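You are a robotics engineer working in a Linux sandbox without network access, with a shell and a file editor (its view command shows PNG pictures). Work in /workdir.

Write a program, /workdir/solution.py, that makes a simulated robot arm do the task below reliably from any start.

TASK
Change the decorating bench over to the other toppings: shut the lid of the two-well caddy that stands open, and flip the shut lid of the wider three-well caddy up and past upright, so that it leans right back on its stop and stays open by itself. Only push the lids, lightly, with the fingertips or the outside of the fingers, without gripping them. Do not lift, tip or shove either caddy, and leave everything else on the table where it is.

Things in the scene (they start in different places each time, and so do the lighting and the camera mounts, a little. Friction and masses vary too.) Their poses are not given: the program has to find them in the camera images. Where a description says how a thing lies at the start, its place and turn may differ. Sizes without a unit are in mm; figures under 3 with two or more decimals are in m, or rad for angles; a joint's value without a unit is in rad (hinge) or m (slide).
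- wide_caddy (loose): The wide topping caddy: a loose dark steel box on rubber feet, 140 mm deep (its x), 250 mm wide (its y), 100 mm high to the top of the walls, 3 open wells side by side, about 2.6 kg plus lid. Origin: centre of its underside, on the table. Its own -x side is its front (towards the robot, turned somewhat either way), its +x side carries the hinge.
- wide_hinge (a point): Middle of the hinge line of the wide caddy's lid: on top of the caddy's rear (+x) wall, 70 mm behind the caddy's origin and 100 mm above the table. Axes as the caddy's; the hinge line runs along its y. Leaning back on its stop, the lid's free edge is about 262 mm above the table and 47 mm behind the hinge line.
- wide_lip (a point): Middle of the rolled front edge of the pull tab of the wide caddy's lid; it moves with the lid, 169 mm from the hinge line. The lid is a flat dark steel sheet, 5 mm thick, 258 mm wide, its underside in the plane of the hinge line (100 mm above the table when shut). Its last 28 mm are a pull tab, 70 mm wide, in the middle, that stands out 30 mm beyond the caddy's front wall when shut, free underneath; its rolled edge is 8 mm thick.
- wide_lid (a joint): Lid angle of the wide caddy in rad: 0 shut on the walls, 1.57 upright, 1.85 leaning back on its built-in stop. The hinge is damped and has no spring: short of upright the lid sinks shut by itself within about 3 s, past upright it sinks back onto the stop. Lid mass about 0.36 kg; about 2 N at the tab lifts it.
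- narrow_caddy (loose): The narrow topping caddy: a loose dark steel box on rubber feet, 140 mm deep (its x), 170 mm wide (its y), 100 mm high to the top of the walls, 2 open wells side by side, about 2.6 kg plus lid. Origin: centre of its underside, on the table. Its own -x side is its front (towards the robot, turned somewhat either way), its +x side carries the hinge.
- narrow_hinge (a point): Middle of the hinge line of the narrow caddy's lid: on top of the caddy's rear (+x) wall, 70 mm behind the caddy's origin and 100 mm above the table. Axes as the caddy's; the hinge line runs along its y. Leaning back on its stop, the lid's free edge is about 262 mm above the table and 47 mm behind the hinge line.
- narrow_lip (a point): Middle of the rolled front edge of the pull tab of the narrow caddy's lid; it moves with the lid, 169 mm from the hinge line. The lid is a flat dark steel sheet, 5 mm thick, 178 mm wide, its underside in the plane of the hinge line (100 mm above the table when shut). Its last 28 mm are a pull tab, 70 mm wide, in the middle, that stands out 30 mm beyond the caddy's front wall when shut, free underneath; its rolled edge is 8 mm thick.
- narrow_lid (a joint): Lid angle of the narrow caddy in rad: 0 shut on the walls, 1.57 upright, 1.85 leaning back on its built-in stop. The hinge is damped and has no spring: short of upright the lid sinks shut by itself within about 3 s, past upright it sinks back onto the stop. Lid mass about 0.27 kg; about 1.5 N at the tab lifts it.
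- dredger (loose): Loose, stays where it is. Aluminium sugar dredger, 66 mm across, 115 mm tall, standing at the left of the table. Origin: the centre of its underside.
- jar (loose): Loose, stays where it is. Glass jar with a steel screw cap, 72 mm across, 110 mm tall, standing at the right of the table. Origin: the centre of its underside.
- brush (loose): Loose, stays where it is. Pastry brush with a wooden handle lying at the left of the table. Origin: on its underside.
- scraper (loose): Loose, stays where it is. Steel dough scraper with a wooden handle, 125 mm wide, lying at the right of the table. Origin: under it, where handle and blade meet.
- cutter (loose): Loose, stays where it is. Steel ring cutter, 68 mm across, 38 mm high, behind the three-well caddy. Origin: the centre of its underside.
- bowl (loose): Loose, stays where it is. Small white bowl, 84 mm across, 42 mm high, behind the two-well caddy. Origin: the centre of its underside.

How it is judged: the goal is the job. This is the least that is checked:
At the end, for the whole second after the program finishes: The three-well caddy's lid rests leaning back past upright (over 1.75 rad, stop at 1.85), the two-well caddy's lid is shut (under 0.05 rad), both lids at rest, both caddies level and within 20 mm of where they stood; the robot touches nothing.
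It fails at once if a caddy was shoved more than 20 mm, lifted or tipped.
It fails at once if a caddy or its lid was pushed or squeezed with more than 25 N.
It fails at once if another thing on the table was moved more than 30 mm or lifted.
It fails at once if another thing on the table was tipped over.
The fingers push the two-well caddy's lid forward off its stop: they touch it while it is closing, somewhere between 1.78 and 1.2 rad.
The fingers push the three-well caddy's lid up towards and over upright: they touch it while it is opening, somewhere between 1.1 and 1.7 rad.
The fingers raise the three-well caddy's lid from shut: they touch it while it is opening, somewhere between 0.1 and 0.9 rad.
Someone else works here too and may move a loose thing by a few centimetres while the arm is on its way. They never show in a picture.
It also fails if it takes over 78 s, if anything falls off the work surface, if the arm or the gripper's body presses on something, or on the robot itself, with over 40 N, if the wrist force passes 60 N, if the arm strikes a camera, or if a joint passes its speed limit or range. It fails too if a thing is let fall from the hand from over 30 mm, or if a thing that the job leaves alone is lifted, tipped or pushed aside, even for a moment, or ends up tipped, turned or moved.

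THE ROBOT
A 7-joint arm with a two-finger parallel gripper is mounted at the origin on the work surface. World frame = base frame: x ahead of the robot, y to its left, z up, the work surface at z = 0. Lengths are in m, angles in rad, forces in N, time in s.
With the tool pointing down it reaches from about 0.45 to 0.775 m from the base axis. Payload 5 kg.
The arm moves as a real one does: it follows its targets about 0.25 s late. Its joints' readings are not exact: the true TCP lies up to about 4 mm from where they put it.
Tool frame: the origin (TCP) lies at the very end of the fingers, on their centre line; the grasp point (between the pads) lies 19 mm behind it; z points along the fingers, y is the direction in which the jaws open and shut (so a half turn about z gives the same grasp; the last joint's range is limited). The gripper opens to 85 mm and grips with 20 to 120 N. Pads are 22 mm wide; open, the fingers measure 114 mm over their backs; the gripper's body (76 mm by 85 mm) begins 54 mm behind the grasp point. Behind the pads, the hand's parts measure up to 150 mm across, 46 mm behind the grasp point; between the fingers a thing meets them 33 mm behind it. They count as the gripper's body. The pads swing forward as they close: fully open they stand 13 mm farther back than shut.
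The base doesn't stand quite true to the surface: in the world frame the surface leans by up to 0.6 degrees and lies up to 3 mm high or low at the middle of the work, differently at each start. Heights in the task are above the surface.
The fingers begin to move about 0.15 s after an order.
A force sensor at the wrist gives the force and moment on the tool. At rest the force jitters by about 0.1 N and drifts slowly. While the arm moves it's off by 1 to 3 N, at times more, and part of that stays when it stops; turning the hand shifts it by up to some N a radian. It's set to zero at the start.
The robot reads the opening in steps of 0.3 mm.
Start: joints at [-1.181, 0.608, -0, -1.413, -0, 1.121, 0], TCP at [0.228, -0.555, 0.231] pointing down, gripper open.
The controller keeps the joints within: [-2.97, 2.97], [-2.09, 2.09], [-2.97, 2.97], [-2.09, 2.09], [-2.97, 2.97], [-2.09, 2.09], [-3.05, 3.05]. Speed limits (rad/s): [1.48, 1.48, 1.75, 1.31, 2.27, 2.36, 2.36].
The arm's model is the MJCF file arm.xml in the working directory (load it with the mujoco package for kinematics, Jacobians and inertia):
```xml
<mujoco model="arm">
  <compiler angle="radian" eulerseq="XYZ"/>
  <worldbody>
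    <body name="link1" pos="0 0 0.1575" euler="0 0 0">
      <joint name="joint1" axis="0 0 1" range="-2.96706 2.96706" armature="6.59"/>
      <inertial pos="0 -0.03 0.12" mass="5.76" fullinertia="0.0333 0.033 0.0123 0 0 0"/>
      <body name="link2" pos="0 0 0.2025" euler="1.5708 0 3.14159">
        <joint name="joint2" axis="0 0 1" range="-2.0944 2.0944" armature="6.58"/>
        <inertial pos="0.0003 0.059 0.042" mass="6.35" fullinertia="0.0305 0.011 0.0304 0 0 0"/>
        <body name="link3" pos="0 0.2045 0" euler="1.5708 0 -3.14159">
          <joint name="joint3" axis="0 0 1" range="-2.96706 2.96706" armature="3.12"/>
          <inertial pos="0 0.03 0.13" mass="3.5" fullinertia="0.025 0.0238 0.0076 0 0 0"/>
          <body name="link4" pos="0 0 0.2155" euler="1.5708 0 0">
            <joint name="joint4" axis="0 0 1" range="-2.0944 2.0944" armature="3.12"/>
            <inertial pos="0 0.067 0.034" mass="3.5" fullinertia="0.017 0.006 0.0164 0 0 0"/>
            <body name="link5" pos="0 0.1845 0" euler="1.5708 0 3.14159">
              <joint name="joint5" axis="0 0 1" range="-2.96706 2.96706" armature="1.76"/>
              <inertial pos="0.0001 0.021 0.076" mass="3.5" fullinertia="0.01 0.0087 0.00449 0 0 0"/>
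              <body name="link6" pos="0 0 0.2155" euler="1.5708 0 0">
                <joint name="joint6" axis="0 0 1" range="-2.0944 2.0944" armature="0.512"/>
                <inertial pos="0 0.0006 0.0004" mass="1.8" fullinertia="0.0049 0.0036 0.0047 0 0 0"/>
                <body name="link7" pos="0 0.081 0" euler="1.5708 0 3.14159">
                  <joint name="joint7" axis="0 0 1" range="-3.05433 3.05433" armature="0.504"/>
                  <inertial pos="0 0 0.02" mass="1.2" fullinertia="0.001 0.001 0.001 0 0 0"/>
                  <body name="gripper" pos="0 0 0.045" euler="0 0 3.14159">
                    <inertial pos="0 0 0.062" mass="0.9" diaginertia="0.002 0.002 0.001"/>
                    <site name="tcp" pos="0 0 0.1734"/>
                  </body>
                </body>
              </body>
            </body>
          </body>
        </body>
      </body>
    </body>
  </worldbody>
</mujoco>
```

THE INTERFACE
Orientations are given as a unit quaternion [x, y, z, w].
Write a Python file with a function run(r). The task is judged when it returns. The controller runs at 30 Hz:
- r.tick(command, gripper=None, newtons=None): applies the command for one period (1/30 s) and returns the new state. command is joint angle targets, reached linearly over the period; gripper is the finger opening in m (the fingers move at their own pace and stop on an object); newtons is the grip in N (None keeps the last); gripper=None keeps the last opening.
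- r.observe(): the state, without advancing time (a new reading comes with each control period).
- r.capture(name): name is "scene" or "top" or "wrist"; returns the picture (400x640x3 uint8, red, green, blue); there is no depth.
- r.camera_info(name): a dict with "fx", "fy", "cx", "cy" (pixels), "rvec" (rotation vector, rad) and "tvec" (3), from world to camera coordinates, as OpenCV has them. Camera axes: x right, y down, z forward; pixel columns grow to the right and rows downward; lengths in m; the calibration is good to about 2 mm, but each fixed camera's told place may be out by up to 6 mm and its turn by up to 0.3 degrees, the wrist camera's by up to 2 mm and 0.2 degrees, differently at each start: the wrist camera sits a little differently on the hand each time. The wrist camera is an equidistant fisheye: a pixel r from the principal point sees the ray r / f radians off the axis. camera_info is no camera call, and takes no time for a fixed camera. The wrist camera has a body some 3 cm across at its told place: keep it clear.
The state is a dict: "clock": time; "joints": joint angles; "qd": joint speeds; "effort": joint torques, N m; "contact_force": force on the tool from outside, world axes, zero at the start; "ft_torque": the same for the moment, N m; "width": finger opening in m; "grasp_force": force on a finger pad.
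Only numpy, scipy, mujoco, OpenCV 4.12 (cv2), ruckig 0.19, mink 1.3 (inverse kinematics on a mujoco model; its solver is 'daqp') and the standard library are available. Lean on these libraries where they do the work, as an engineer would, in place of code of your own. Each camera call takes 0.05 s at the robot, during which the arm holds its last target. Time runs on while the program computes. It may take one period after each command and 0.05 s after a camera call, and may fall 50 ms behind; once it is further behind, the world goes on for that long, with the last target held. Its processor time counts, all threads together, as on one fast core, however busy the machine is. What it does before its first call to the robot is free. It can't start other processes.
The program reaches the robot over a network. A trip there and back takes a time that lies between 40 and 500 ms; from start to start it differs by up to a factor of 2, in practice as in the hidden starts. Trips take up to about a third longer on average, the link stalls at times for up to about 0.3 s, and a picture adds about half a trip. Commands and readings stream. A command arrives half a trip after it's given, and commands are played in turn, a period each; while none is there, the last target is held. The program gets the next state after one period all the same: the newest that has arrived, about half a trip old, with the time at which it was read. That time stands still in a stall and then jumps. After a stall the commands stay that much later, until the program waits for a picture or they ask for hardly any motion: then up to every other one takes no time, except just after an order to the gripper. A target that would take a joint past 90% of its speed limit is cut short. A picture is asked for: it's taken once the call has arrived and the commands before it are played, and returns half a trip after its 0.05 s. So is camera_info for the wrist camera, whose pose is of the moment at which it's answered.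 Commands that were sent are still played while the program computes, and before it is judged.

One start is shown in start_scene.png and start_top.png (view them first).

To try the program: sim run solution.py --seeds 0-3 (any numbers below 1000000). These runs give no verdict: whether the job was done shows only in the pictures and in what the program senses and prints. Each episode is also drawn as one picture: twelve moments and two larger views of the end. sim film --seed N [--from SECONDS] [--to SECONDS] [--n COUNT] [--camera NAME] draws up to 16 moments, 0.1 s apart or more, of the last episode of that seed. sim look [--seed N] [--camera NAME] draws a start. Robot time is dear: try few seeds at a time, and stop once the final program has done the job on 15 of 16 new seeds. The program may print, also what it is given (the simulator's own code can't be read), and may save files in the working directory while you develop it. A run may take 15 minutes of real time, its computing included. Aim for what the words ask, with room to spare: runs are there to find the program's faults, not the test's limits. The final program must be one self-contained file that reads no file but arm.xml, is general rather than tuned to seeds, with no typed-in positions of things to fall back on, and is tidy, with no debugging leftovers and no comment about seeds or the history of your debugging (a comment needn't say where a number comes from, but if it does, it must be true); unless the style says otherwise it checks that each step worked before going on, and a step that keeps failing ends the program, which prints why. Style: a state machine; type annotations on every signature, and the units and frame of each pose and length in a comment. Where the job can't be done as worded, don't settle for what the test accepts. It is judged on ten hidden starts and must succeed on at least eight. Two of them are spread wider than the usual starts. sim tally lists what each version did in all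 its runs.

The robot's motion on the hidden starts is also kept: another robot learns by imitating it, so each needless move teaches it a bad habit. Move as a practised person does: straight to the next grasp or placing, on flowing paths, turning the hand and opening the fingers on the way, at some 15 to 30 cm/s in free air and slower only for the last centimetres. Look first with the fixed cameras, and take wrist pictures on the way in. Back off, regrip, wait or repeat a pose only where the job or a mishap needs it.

View /workdir/start_scene.png

View /workdir/start_top.png

```bash
cd /workdir; ls -la; sim --help; sim run --help; sim look --help; sim film --help; nproc; python --version
```

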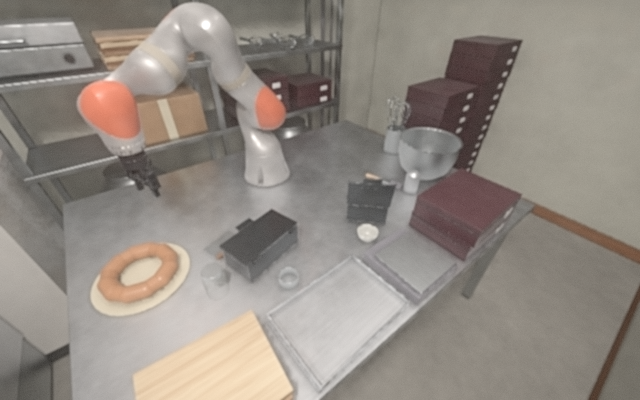

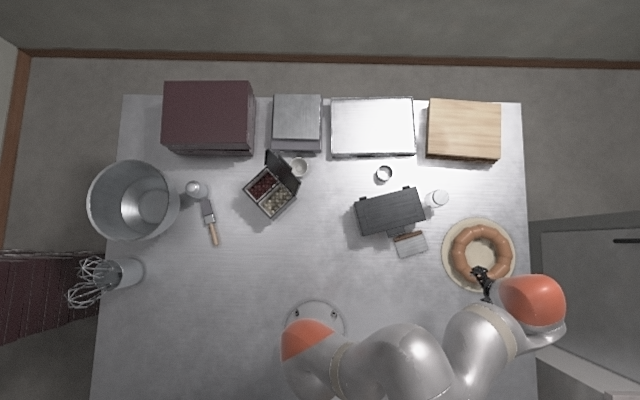

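```text
total 636
drwxr-xr-x  3 agent agent   4096 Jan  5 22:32 .
drwxr-xr-x 23 root  root    4096 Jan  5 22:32 ..
-rw-r--r--  1 agent agent   2247 Jan  1  1970 arm.xml
drwxr-xr-x  2 agent agent   4096 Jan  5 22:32 pics
-rw-r--r--  1 agent agent 319588 Jan  1  1970 start_scene.png
-rw-r--r--  1 agent agent 310381 Jan  1  1970 start_top.png
usage: sim [-h] {run,look,film,tally} ...

positional arguments:
  {run,look,film,tally}

options:
  -h, --help            show this help message and exit
usage: sim run [-h] [--seeds SEEDS] [--film] program

positional arguments:
  program

options:
  -h, --help     show this help message and exit
  --seeds SEEDS
  --film
usage: sim look [-h] [--seed SEED] [--camera CAMERA]

options:
  -h, --help       show this help message and exit
  --seed SEED
  --camera CAMERA
usage: sim film [-h] [--seed SEED] [--from START] [--to STOP] [--n N]
                [--camera CAMERA]

options:
  -h, --help       show this help message and exit
  --seed SEED
  --from START
  --to STOP
  --n N
  --camera CAMERA
4
Python 3.13.15
```

```bash
cd /workdir; for s in 0 1 2 3; do sim look --seed $s --camera top; done; sim look --seed 0 --camera wrist;  sim look --seed 0; ls -la pics; sim tally
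```

```text
picture: /workdir/pics/look_1.png
picture: /workdir/pics/look_2.png
picture: /workdir/pics/look_3.png
picture: /workdir/pics/look_4.png
picture: /workdir/pics/look_5.png
picture: /workdir/pics/look_6.png
total 1888
drwxr-xr-x 2 agent agent   4096 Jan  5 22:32 .
drwxr-xr-x 3 agent agent   4096 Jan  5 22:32 ..
-rw-r--r-- 1 agent agent 305474 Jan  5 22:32 look_1.png
-rw-r--r-- 1 agent agent 302890 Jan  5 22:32 look_2.png
-rw-r--r-- 1 agent agent 308339 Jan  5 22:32 look_3.png
-rw-r--r-- 1 agent agent 308436 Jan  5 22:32 look_4.png
-rw-r--r-- 1 agent agent 348861 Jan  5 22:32 look_5.png
-rw-r--r-- 1 agent agent 336316 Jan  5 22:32 look_6.png
no runs yet
```

```bash
cd /workdir; python -c "
import cv2,numpy as np
I=[cv2.imread(f'pics/look_{i}.png') for i in range(1,7)]
print([i.shape for i in I])
cv2.imwrite('m.png',np.vstack([np.hstack(I[0:2]),np.hstack(I[2:4]),np.hstack(I[4:6])]))"
```

View /workdir/m.png

```text
[(400, 640, 3), (400, 640, 3), (400, 640, 3), (400, 640, 3), (400, 640, 3), (400, 640, 3)]
```

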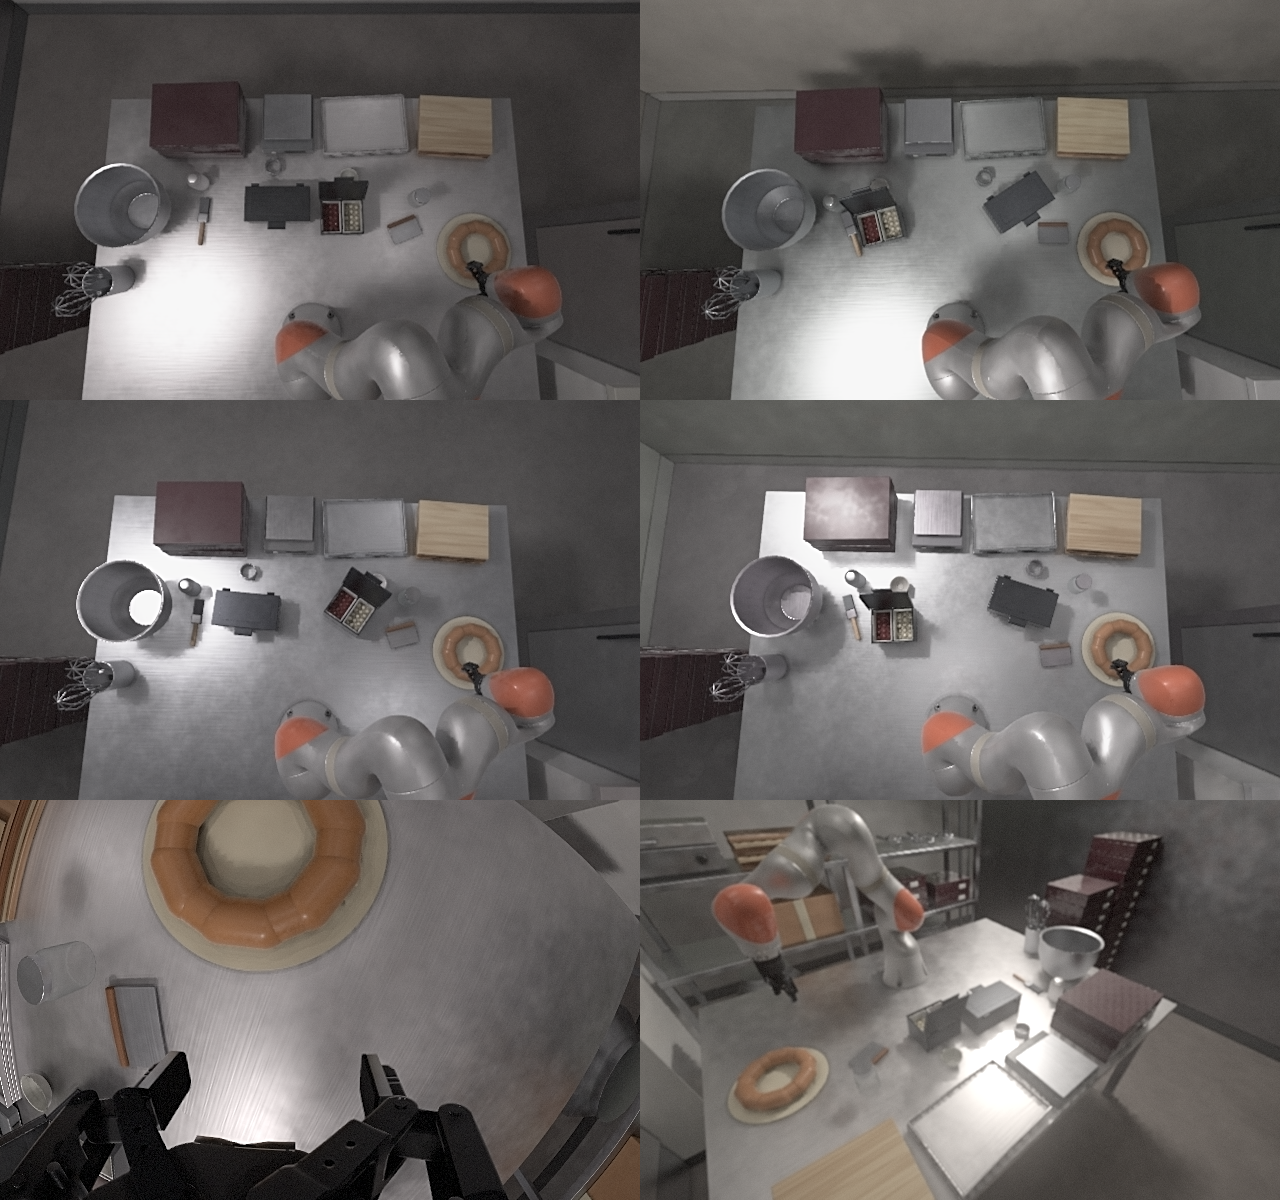

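```bash
cd /workdir; mkdir -p data; cat > probe.py <<'E'
import pickle, numpy as np, os, time
def run(r):
    d={'s':r.observe()}
    for n in ('top','scene','wrist'):
        d[n]=r.capture(n); d[n+'_i']=r.camera_info(n); print(n,r.observe()['clock'],d[n+'_i'])
    d['top2']=r.capture('top')
    print(d['s'])
    pickle.dump(d,open('data/p%d.pkl'%int(abs(d['top_i']['tvec'][0])*1e7),'wb'))
E
time sim run probe.py --seeds 0-3; ls -la data pics
```

```text
seed 0: ran (1.86 s)
  peaks (forces smoothed over 0.04 s; joint_speed as a share of its limit): {'wrist_N': 0.02, 'joint_speed': 0.0}
  printed:
    top 0.1083 {'fx': 323.23138649967984, 'fy': 323.23138649967984, 'cx': 320.78279278344826, 'cy': 199.87504964577025, 'rvec': array([ 2.13352238, -2.14983147,  0.15772425]), 'tvec': array([-0.03599263,  0.54369828,  1.30717106])}
    scene 0.2167 {'fx': 276.11300219629044, 'fy': 276.11300219629044, 'cx': 320.1846475510814, 'cy': 201.01364800281735, 'rvec': array([ 2.04172053,  0.99539218, -0.48077052]), 'tvec': array([-0.29753308, -0.12412566,  1.51010844])}
    wrist 0.4 {'fx': 311.4500342059621, 'fy': 311.4500342059621, 'cx': 317.6589282244954, 'cy': 197.75169846273232, 'rvec': array([-0.58966159,  2.99398916,  0.44917409]), 'tvec': array([-0.02303749,  0.53564984,  0.55546251])}
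    {'clock': 0.0, 'joints': array([-1.18101027e+00,  6.07794324e-01,  1.96342685e-05, -1.41319570e+00,
           -4.81701077e-08,  1.12057200e+00,  1.93330791e-05]), 'qd': array([-0.00161198, -0.00019782, -0.00123867,  0.00039299,  0.00063452,
            0.00214745,  0.00026972]), 'effort': array([-1.02021854e-01, -5.78895935e+01, -4.88120484e-01,  2.40063688e+01,
           -6.44141728e-01, -2.52090220e-02,  3.97823655e-03]), 'contact_force': array([0., 0., 0.]), 'ft_torque': array([-0.00156828, -0.00101442, -0.00235895]), 'grasp_force': 0.0, 'width': 0.08533}
seed 1: ran (1.83 s)
  peaks (forces smoothed over 0.04 s; joint_speed as a share of its limit): {'wrist_N': 0.02, 'joint_speed': 0.0}
  printed:
    top 0.0917 {'fx': 323.23138649967984, 'fy': 323.23138649967984, 'cx': 320.78279278344826, 'cy': 199.87504964577025, 'rvec': array([ 2.12049519, -2.16385308,  0.15940865]), 'tvec': array([-0.01337848,  0.54076734,  1.32754598])}
    scene 0.2167 {'fx': 276.11300219629044, 'fy': 276.11300219629044, 'cx': 320.1846475510814, 'cy': 201.01364800281735, 'rvec': array([ 2.01836444,  0.95471542, -0.48937483]), 'tvec': array([-0.3138293 , -0.10733178,  1.49827689])}
    wrist 0.3833 {'fx': 311.4500342059621, 'fy': 311.4500342059621, 'cx': 317.6589282244954, 'cy': 197.75169846273232, 'rvec': array([-0.58966133,  2.99398912,  0.44917402]), 'tvec': array([-0.02303742,  0.53565011,  0.5554615 ])}
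    {'clock': 0.0, 'joints': array([-1.18099792e+00,  6.07805806e-01,  2.19957148e-06, -1.41320818e+00,
            3.63460044e-06,  1.12060490e+00, -5.22216881e-06]), 'qd': array([-0.00126186,  0.00013448,  0.00173642,  0.00183653,  0.00079351,
            0.00147704,  0.00075126]), 'effort': array([ 4.66216357e-01, -5.79777482e+01, -2.16019541e-01,  2.39725716e+01,
           -6.15002902e-01, -1.60906098e-02,  3.90222475e-03]), 'contact_force': array([0., 0., 0.]), 'ft_torque': array([ 0.00232783, -0.00532597,  0.00157574]), 'grasp_force': 0.0, 'width': 0.08533}
seed 2: ran (2.07 s)
  peaks (forces smoothed over 0.04 s; joint_speed as a share of its limit): {'wrist_N': 0.03, 'joint_speed': 0.0}
  printed:
    top 0.2167 {'fx': 323.23138649967984, 'fy': 323.23138649967984, 'cx': 320.78279278344826, 'cy': 199.87504964577025, 'rvec': array([ 2.16499892, -2.13085623,  0.18723245]), 'tvec': array([-0.04937812,  0.54556628,  1.32721239])}
    scene 0.375 {'fx': 276.11300219629044, 'fy': 276.11300219629044, 'cx': 320.1846475510814, 'cy': 201.01364800281735, 'rvec': array([ 2.0464298 ,  0.99359631, -0.50520684]), 'tvec': array([-0.28868659, -0.13885594,  1.51348207])}
    wrist 0.6 {'fx': 311.4500342059621, 'fy': 311.4500342059621, 'cx': 317.6589282244954, 'cy': 197.75169846273232, 'rvec': array([-0.58966133,  2.99398916,  0.44917426]), 'tvec': array([-0.02303662,  0.53565155,  0.55546047])}
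    {'clock': 0.0, 'joints': array([-1.18098109e+00,  6.07806321e-01,  1.03821618e-05, -1.41319680e+00,
           -1.00249540e-05,  1.12061496e+00,  2.97298316e-06]), 'qd': array([ 9.92500497e-04,  3.89967823e-04,  8.45257905e-04, -1.57132420e-03,
            6.72406813e-04, -1.59233084e-05,  3.22884028e-04]), 'effort': array([-2.39554788e-01, -5.78687225e+01, -5.57795831e-01,  2.40136568e+01,
           -6.49002302e-01, -2.63336447e-02, -5.96921168e-04]), 'contact_force': array([0., 0., 0.]), 'ft_torque': array([ 0.00058626,  0.00305854, -0.0016658 ]), 'grasp_force': 0.0, 'width': 0.08533}
seed 3: ran (1.88 s)
  peaks (forces smoothed over 0.04 s; joint_speed as a share of its limit): {'wrist_N': 0.03, 'joint_speed': 0.0}
  printed:
    top 0.1 {'fx': 323.23138649967984, 'fy': 323.23138649967984, 'cx': 320.78279278344826, 'cy': 199.87504964577025, 'rvec': array([ 2.17024262, -2.12150389,  0.13474472]), 'tvec': array([-0.02467611,  0.51969194,  1.33637812])}
    scene 0.25 {'fx': 276.11300219629044, 'fy': 276.11300219629044, 'cx': 320.1846475510814, 'cy': 201.01364800281735, 'rvec': array([ 2.04770828,  1.00022246, -0.48412372]), 'tvec': array([-0.29071626, -0.14885855,  1.51460126])}
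    wrist 0.4333 {'fx': 311.4500342059621, 'fy': 311.4500342059621, 'cx': 317.6589282244954, 'cy': 197.75169846273232, 'rvec': array([-0.58966101,  2.9939892 ,  0.44917431]), 'tvec': array([-0.02303721,  0.53565032,  0.55546209])}
    {'clock': 0.0, 'joints': array([-1.18099327e+00,  6.07804094e-01, -2.06544542e-06, -1.41319826e+00,
            2.02910762e-05,  1.12059840e+00,  7.04748138e-06]), 'qd': array([ 1.89223232e-04,  7.39639041e-04, -5.87931471e-04, -8.37892424e-04,
            1.32800921e-04, -1.16078162e-03, -5.60088723e-05]), 'effort': array([-5.85689012e-01, -5.81049226e+01, -7.28018268e-01,  2.39114982e+01,
           -6.61941572e-01, -4.70207970e-03,  4.80112116e-03]), 'contact_force': array([0., 0., 0.]), 'ft_torque': array([-0.00154927, -0.00215377, -0.00329349]), 'grasp_force': 0.0, 'width': 0.08533}
4 run
data:
total 12024
drwxr-xr-x 2 agent agent    4096 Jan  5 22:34 .
drwxr-xr-x 4 agent agent    4096 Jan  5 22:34 ..
-rw-r--r-- 1 agent agent 3073391 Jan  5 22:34 p133784.pkl
-rw-r--r-- 1 agent agent 3073391 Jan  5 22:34 p246761.pkl
-rw-r--r-- 1 agent agent 3073391 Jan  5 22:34 p359926.pkl
-rw-r--r-- 1 agent agent 3073391 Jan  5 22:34 p493781.pkl

pics:
total 1888
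drwxr-xr-x 2 agent agent   4096 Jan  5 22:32 .
drwxr-xr-x 4 agent agent   4096 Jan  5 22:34 ..
-rw-r--r-- 1 agent agent 305474 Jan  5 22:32 look_1.png
-rw-r--r-- 1 agent agent 302890 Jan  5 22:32 look_2.png
-rw-r--r-- 1 agent agent 308339 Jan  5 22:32 look_3.png
-rw-r--r-- 1 agent agent 308436 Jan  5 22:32 look_4.png
-rw-r--r-- 1 agent agent 348861 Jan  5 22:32 look_5.png
-rw-r--r-- 1 agent agent 336316 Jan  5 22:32 look_6.png

real	0m5.828s
user	0m0.032s
sys	0m0.012s
```

```bash
cd /workdir; cat > a.py <<'E'
import pickle,glob,cv2,numpy as np,mujoco
np.set_printoptions(precision=4,suppress=True)
m=mujoco.MjModel.from_xml_path('arm.xml');d=mujoco.MjData(m)
T=[];S=[]
for f in sorted(glob.glob('data/p*.pkl')):
    D=pickle.load(open(f,'rb'))
    for n in ('top','scene','wrist'):
        R=cv2.Rodrigues(D[n+'_i']['rvec'])[0];c=-R.T@D[n+'_i']['tvec'];print(n,c)
    d.qpos[:]=D['s']['joints'];mujoco.mj_forward(m,d)
    Rt=d.site_xmat[0].reshape(3,3);print(Rt,Rt.T@(c-d.site_xpos[0]),Rt.T@R.T)
    print((D['top'].astype(float)-D['top2']).std())
    T.append(cv2.resize(D['top'][140:270,180:450,::-1],None,fx=3.5,fy=3.5,interpolation=cv2.INTER_CUBIC))
    S.append(cv2.resize(D['scene'][160:290,180:450,::-1],None,fx=3.5,fy=3.5,interpolation=cv2.INTER_CUBIC))
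cv2.imwrite('m.png',np.hstack([np.vstack(T),np.vstack(S)]))
E
python a.py
```

View /workdir/m.png

```text
top [ 0.3352 -0.0249  1.3936]
scene [ 1.189  -0.5742  0.7819]
wrist [ 0.2346 -0.6334  0.3738]
[[ 0.38  -0.925 -0.   ]
 [-0.925 -0.38   0.   ]
 [-0.    -0.    -1.   ]] [ 0.0751  0.0237 -0.1425] [[-0.0009 -0.956  -0.2934]
 [ 1.     -0.0008 -0.0004]
 [ 0.0001 -0.2934  0.956 ]]
2.3986622462504923
top [ 0.3343 -0.0295  1.3943]
scene [ 1.1902 -0.5648  0.8155]
wrist [ 0.2346 -0.6334  0.3738]
[[ 0.38  -0.925  0.   ]
 [-0.925 -0.38   0.   ]
 [-0.    -0.    -1.   ]] [ 0.075   0.0237 -0.1425] [[-0.0009 -0.956  -0.2934]
 [ 1.     -0.0008 -0.0004]
 [ 0.0001 -0.2934  0.956 ]]
2.229495771747557
top [ 0.3414 -0.0439  1.3737]
scene [ 1.1799 -0.5578  0.8252]
wrist [ 0.2346 -0.6334  0.3738]
[[ 0.38  -0.925  0.   ]
 [-0.925 -0.38  -0.   ]
 [ 0.    -0.    -1.   ]] [ 0.075   0.0237 -0.1425] [[-0.0009 -0.956  -0.2934]
 [ 1.     -0.0008 -0.0004]
 [ 0.0001 -0.2934  0.956 ]]
2.6196776661300345
top [ 0.3327 -0.0184  1.3966]
scene [ 1.1976 -0.5527  0.8084]
wrist [ 0.2346 -0.6334  0.3738]
[[ 0.38  -0.925 -0.   ]
 [-0.925 -0.38   0.   ]
 [-0.     0.    -1.   ]] [ 0.075   0.0237 -0.1425] [[-0.0009 -0.956  -0.2934]
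 [ 1.     -0.0008 -0.0004]
 [ 0.0001 -0.2934  0.956 ]]
2.385702935146063
```

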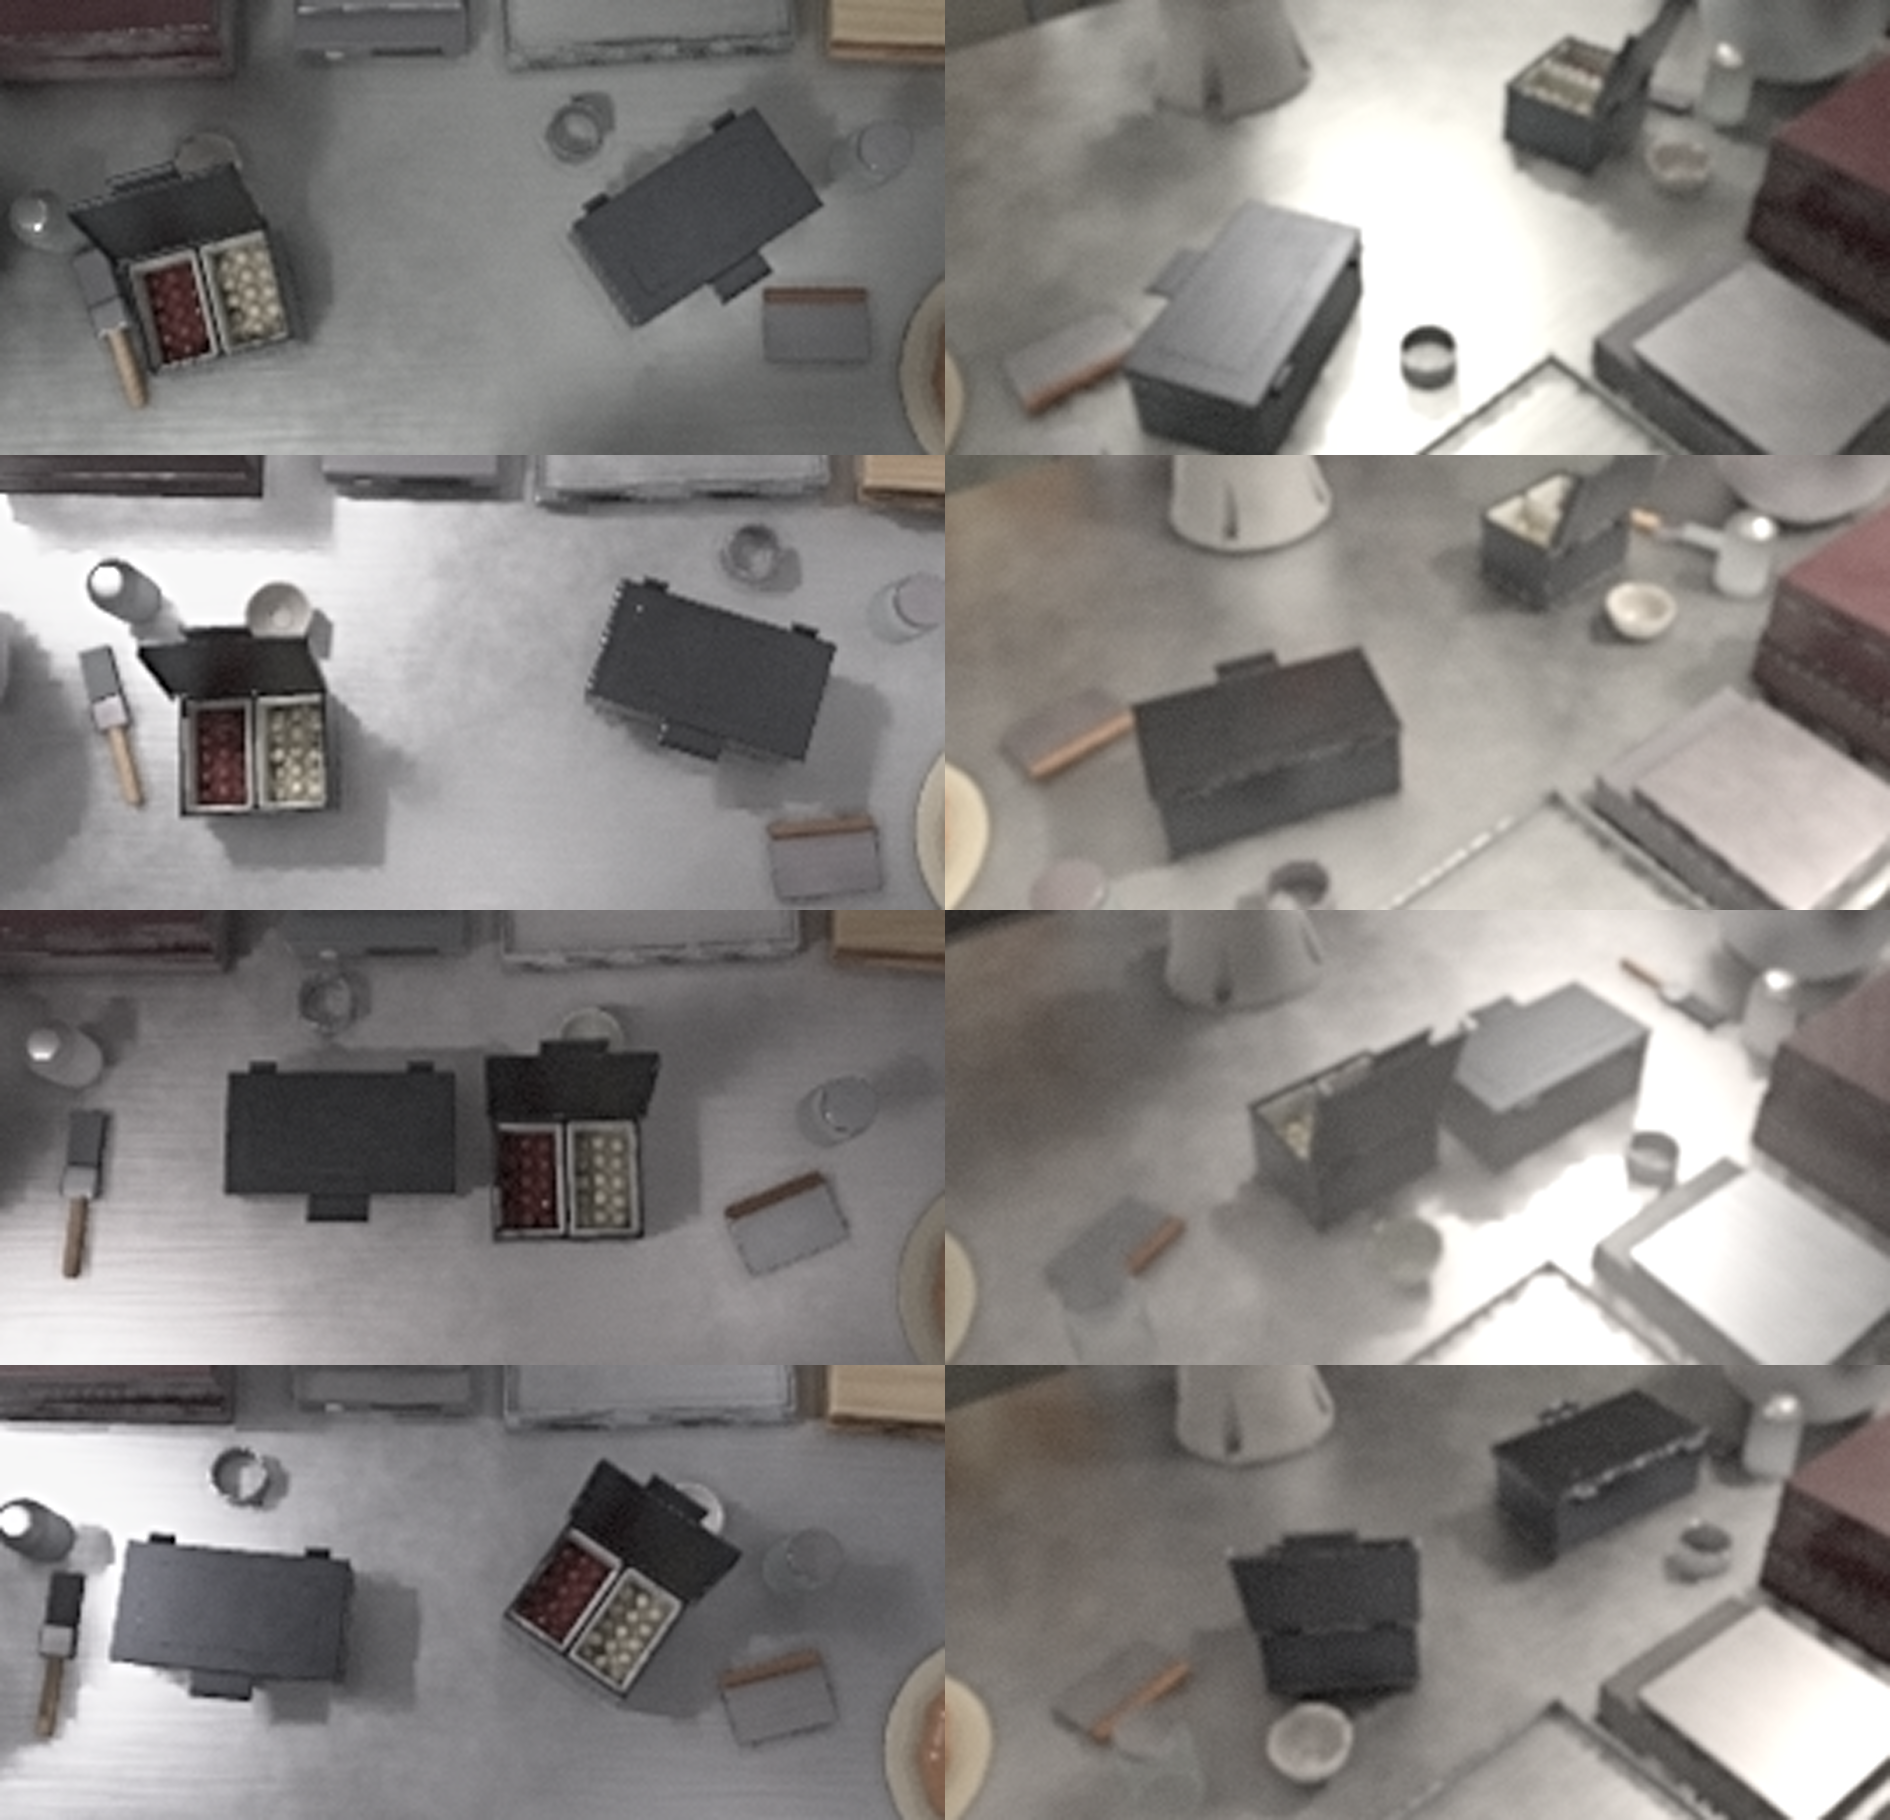

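```bash
cd /workdir; mkdir -p looks; for s in $(seq 4 39); do p=$(sim look --seed $s --camera top | cut -d' ' -f2); mv $p looks/top_$s.png; done; python -c "
import cv2,numpy as np
I=[cv2.imread(f'looks/top_{i}.png')[120:290,160:470] for i in range(4,40)]
for i,m in enumerate(I): cv2.putText(m,str(i+4),(5,160),0,.5,(0,255,255))
cv2.imwrite('m.png',np.vstack([np.hstack(I[k:k+6]) for k in range(0,36,6)]))"
```

View /workdir/m.png

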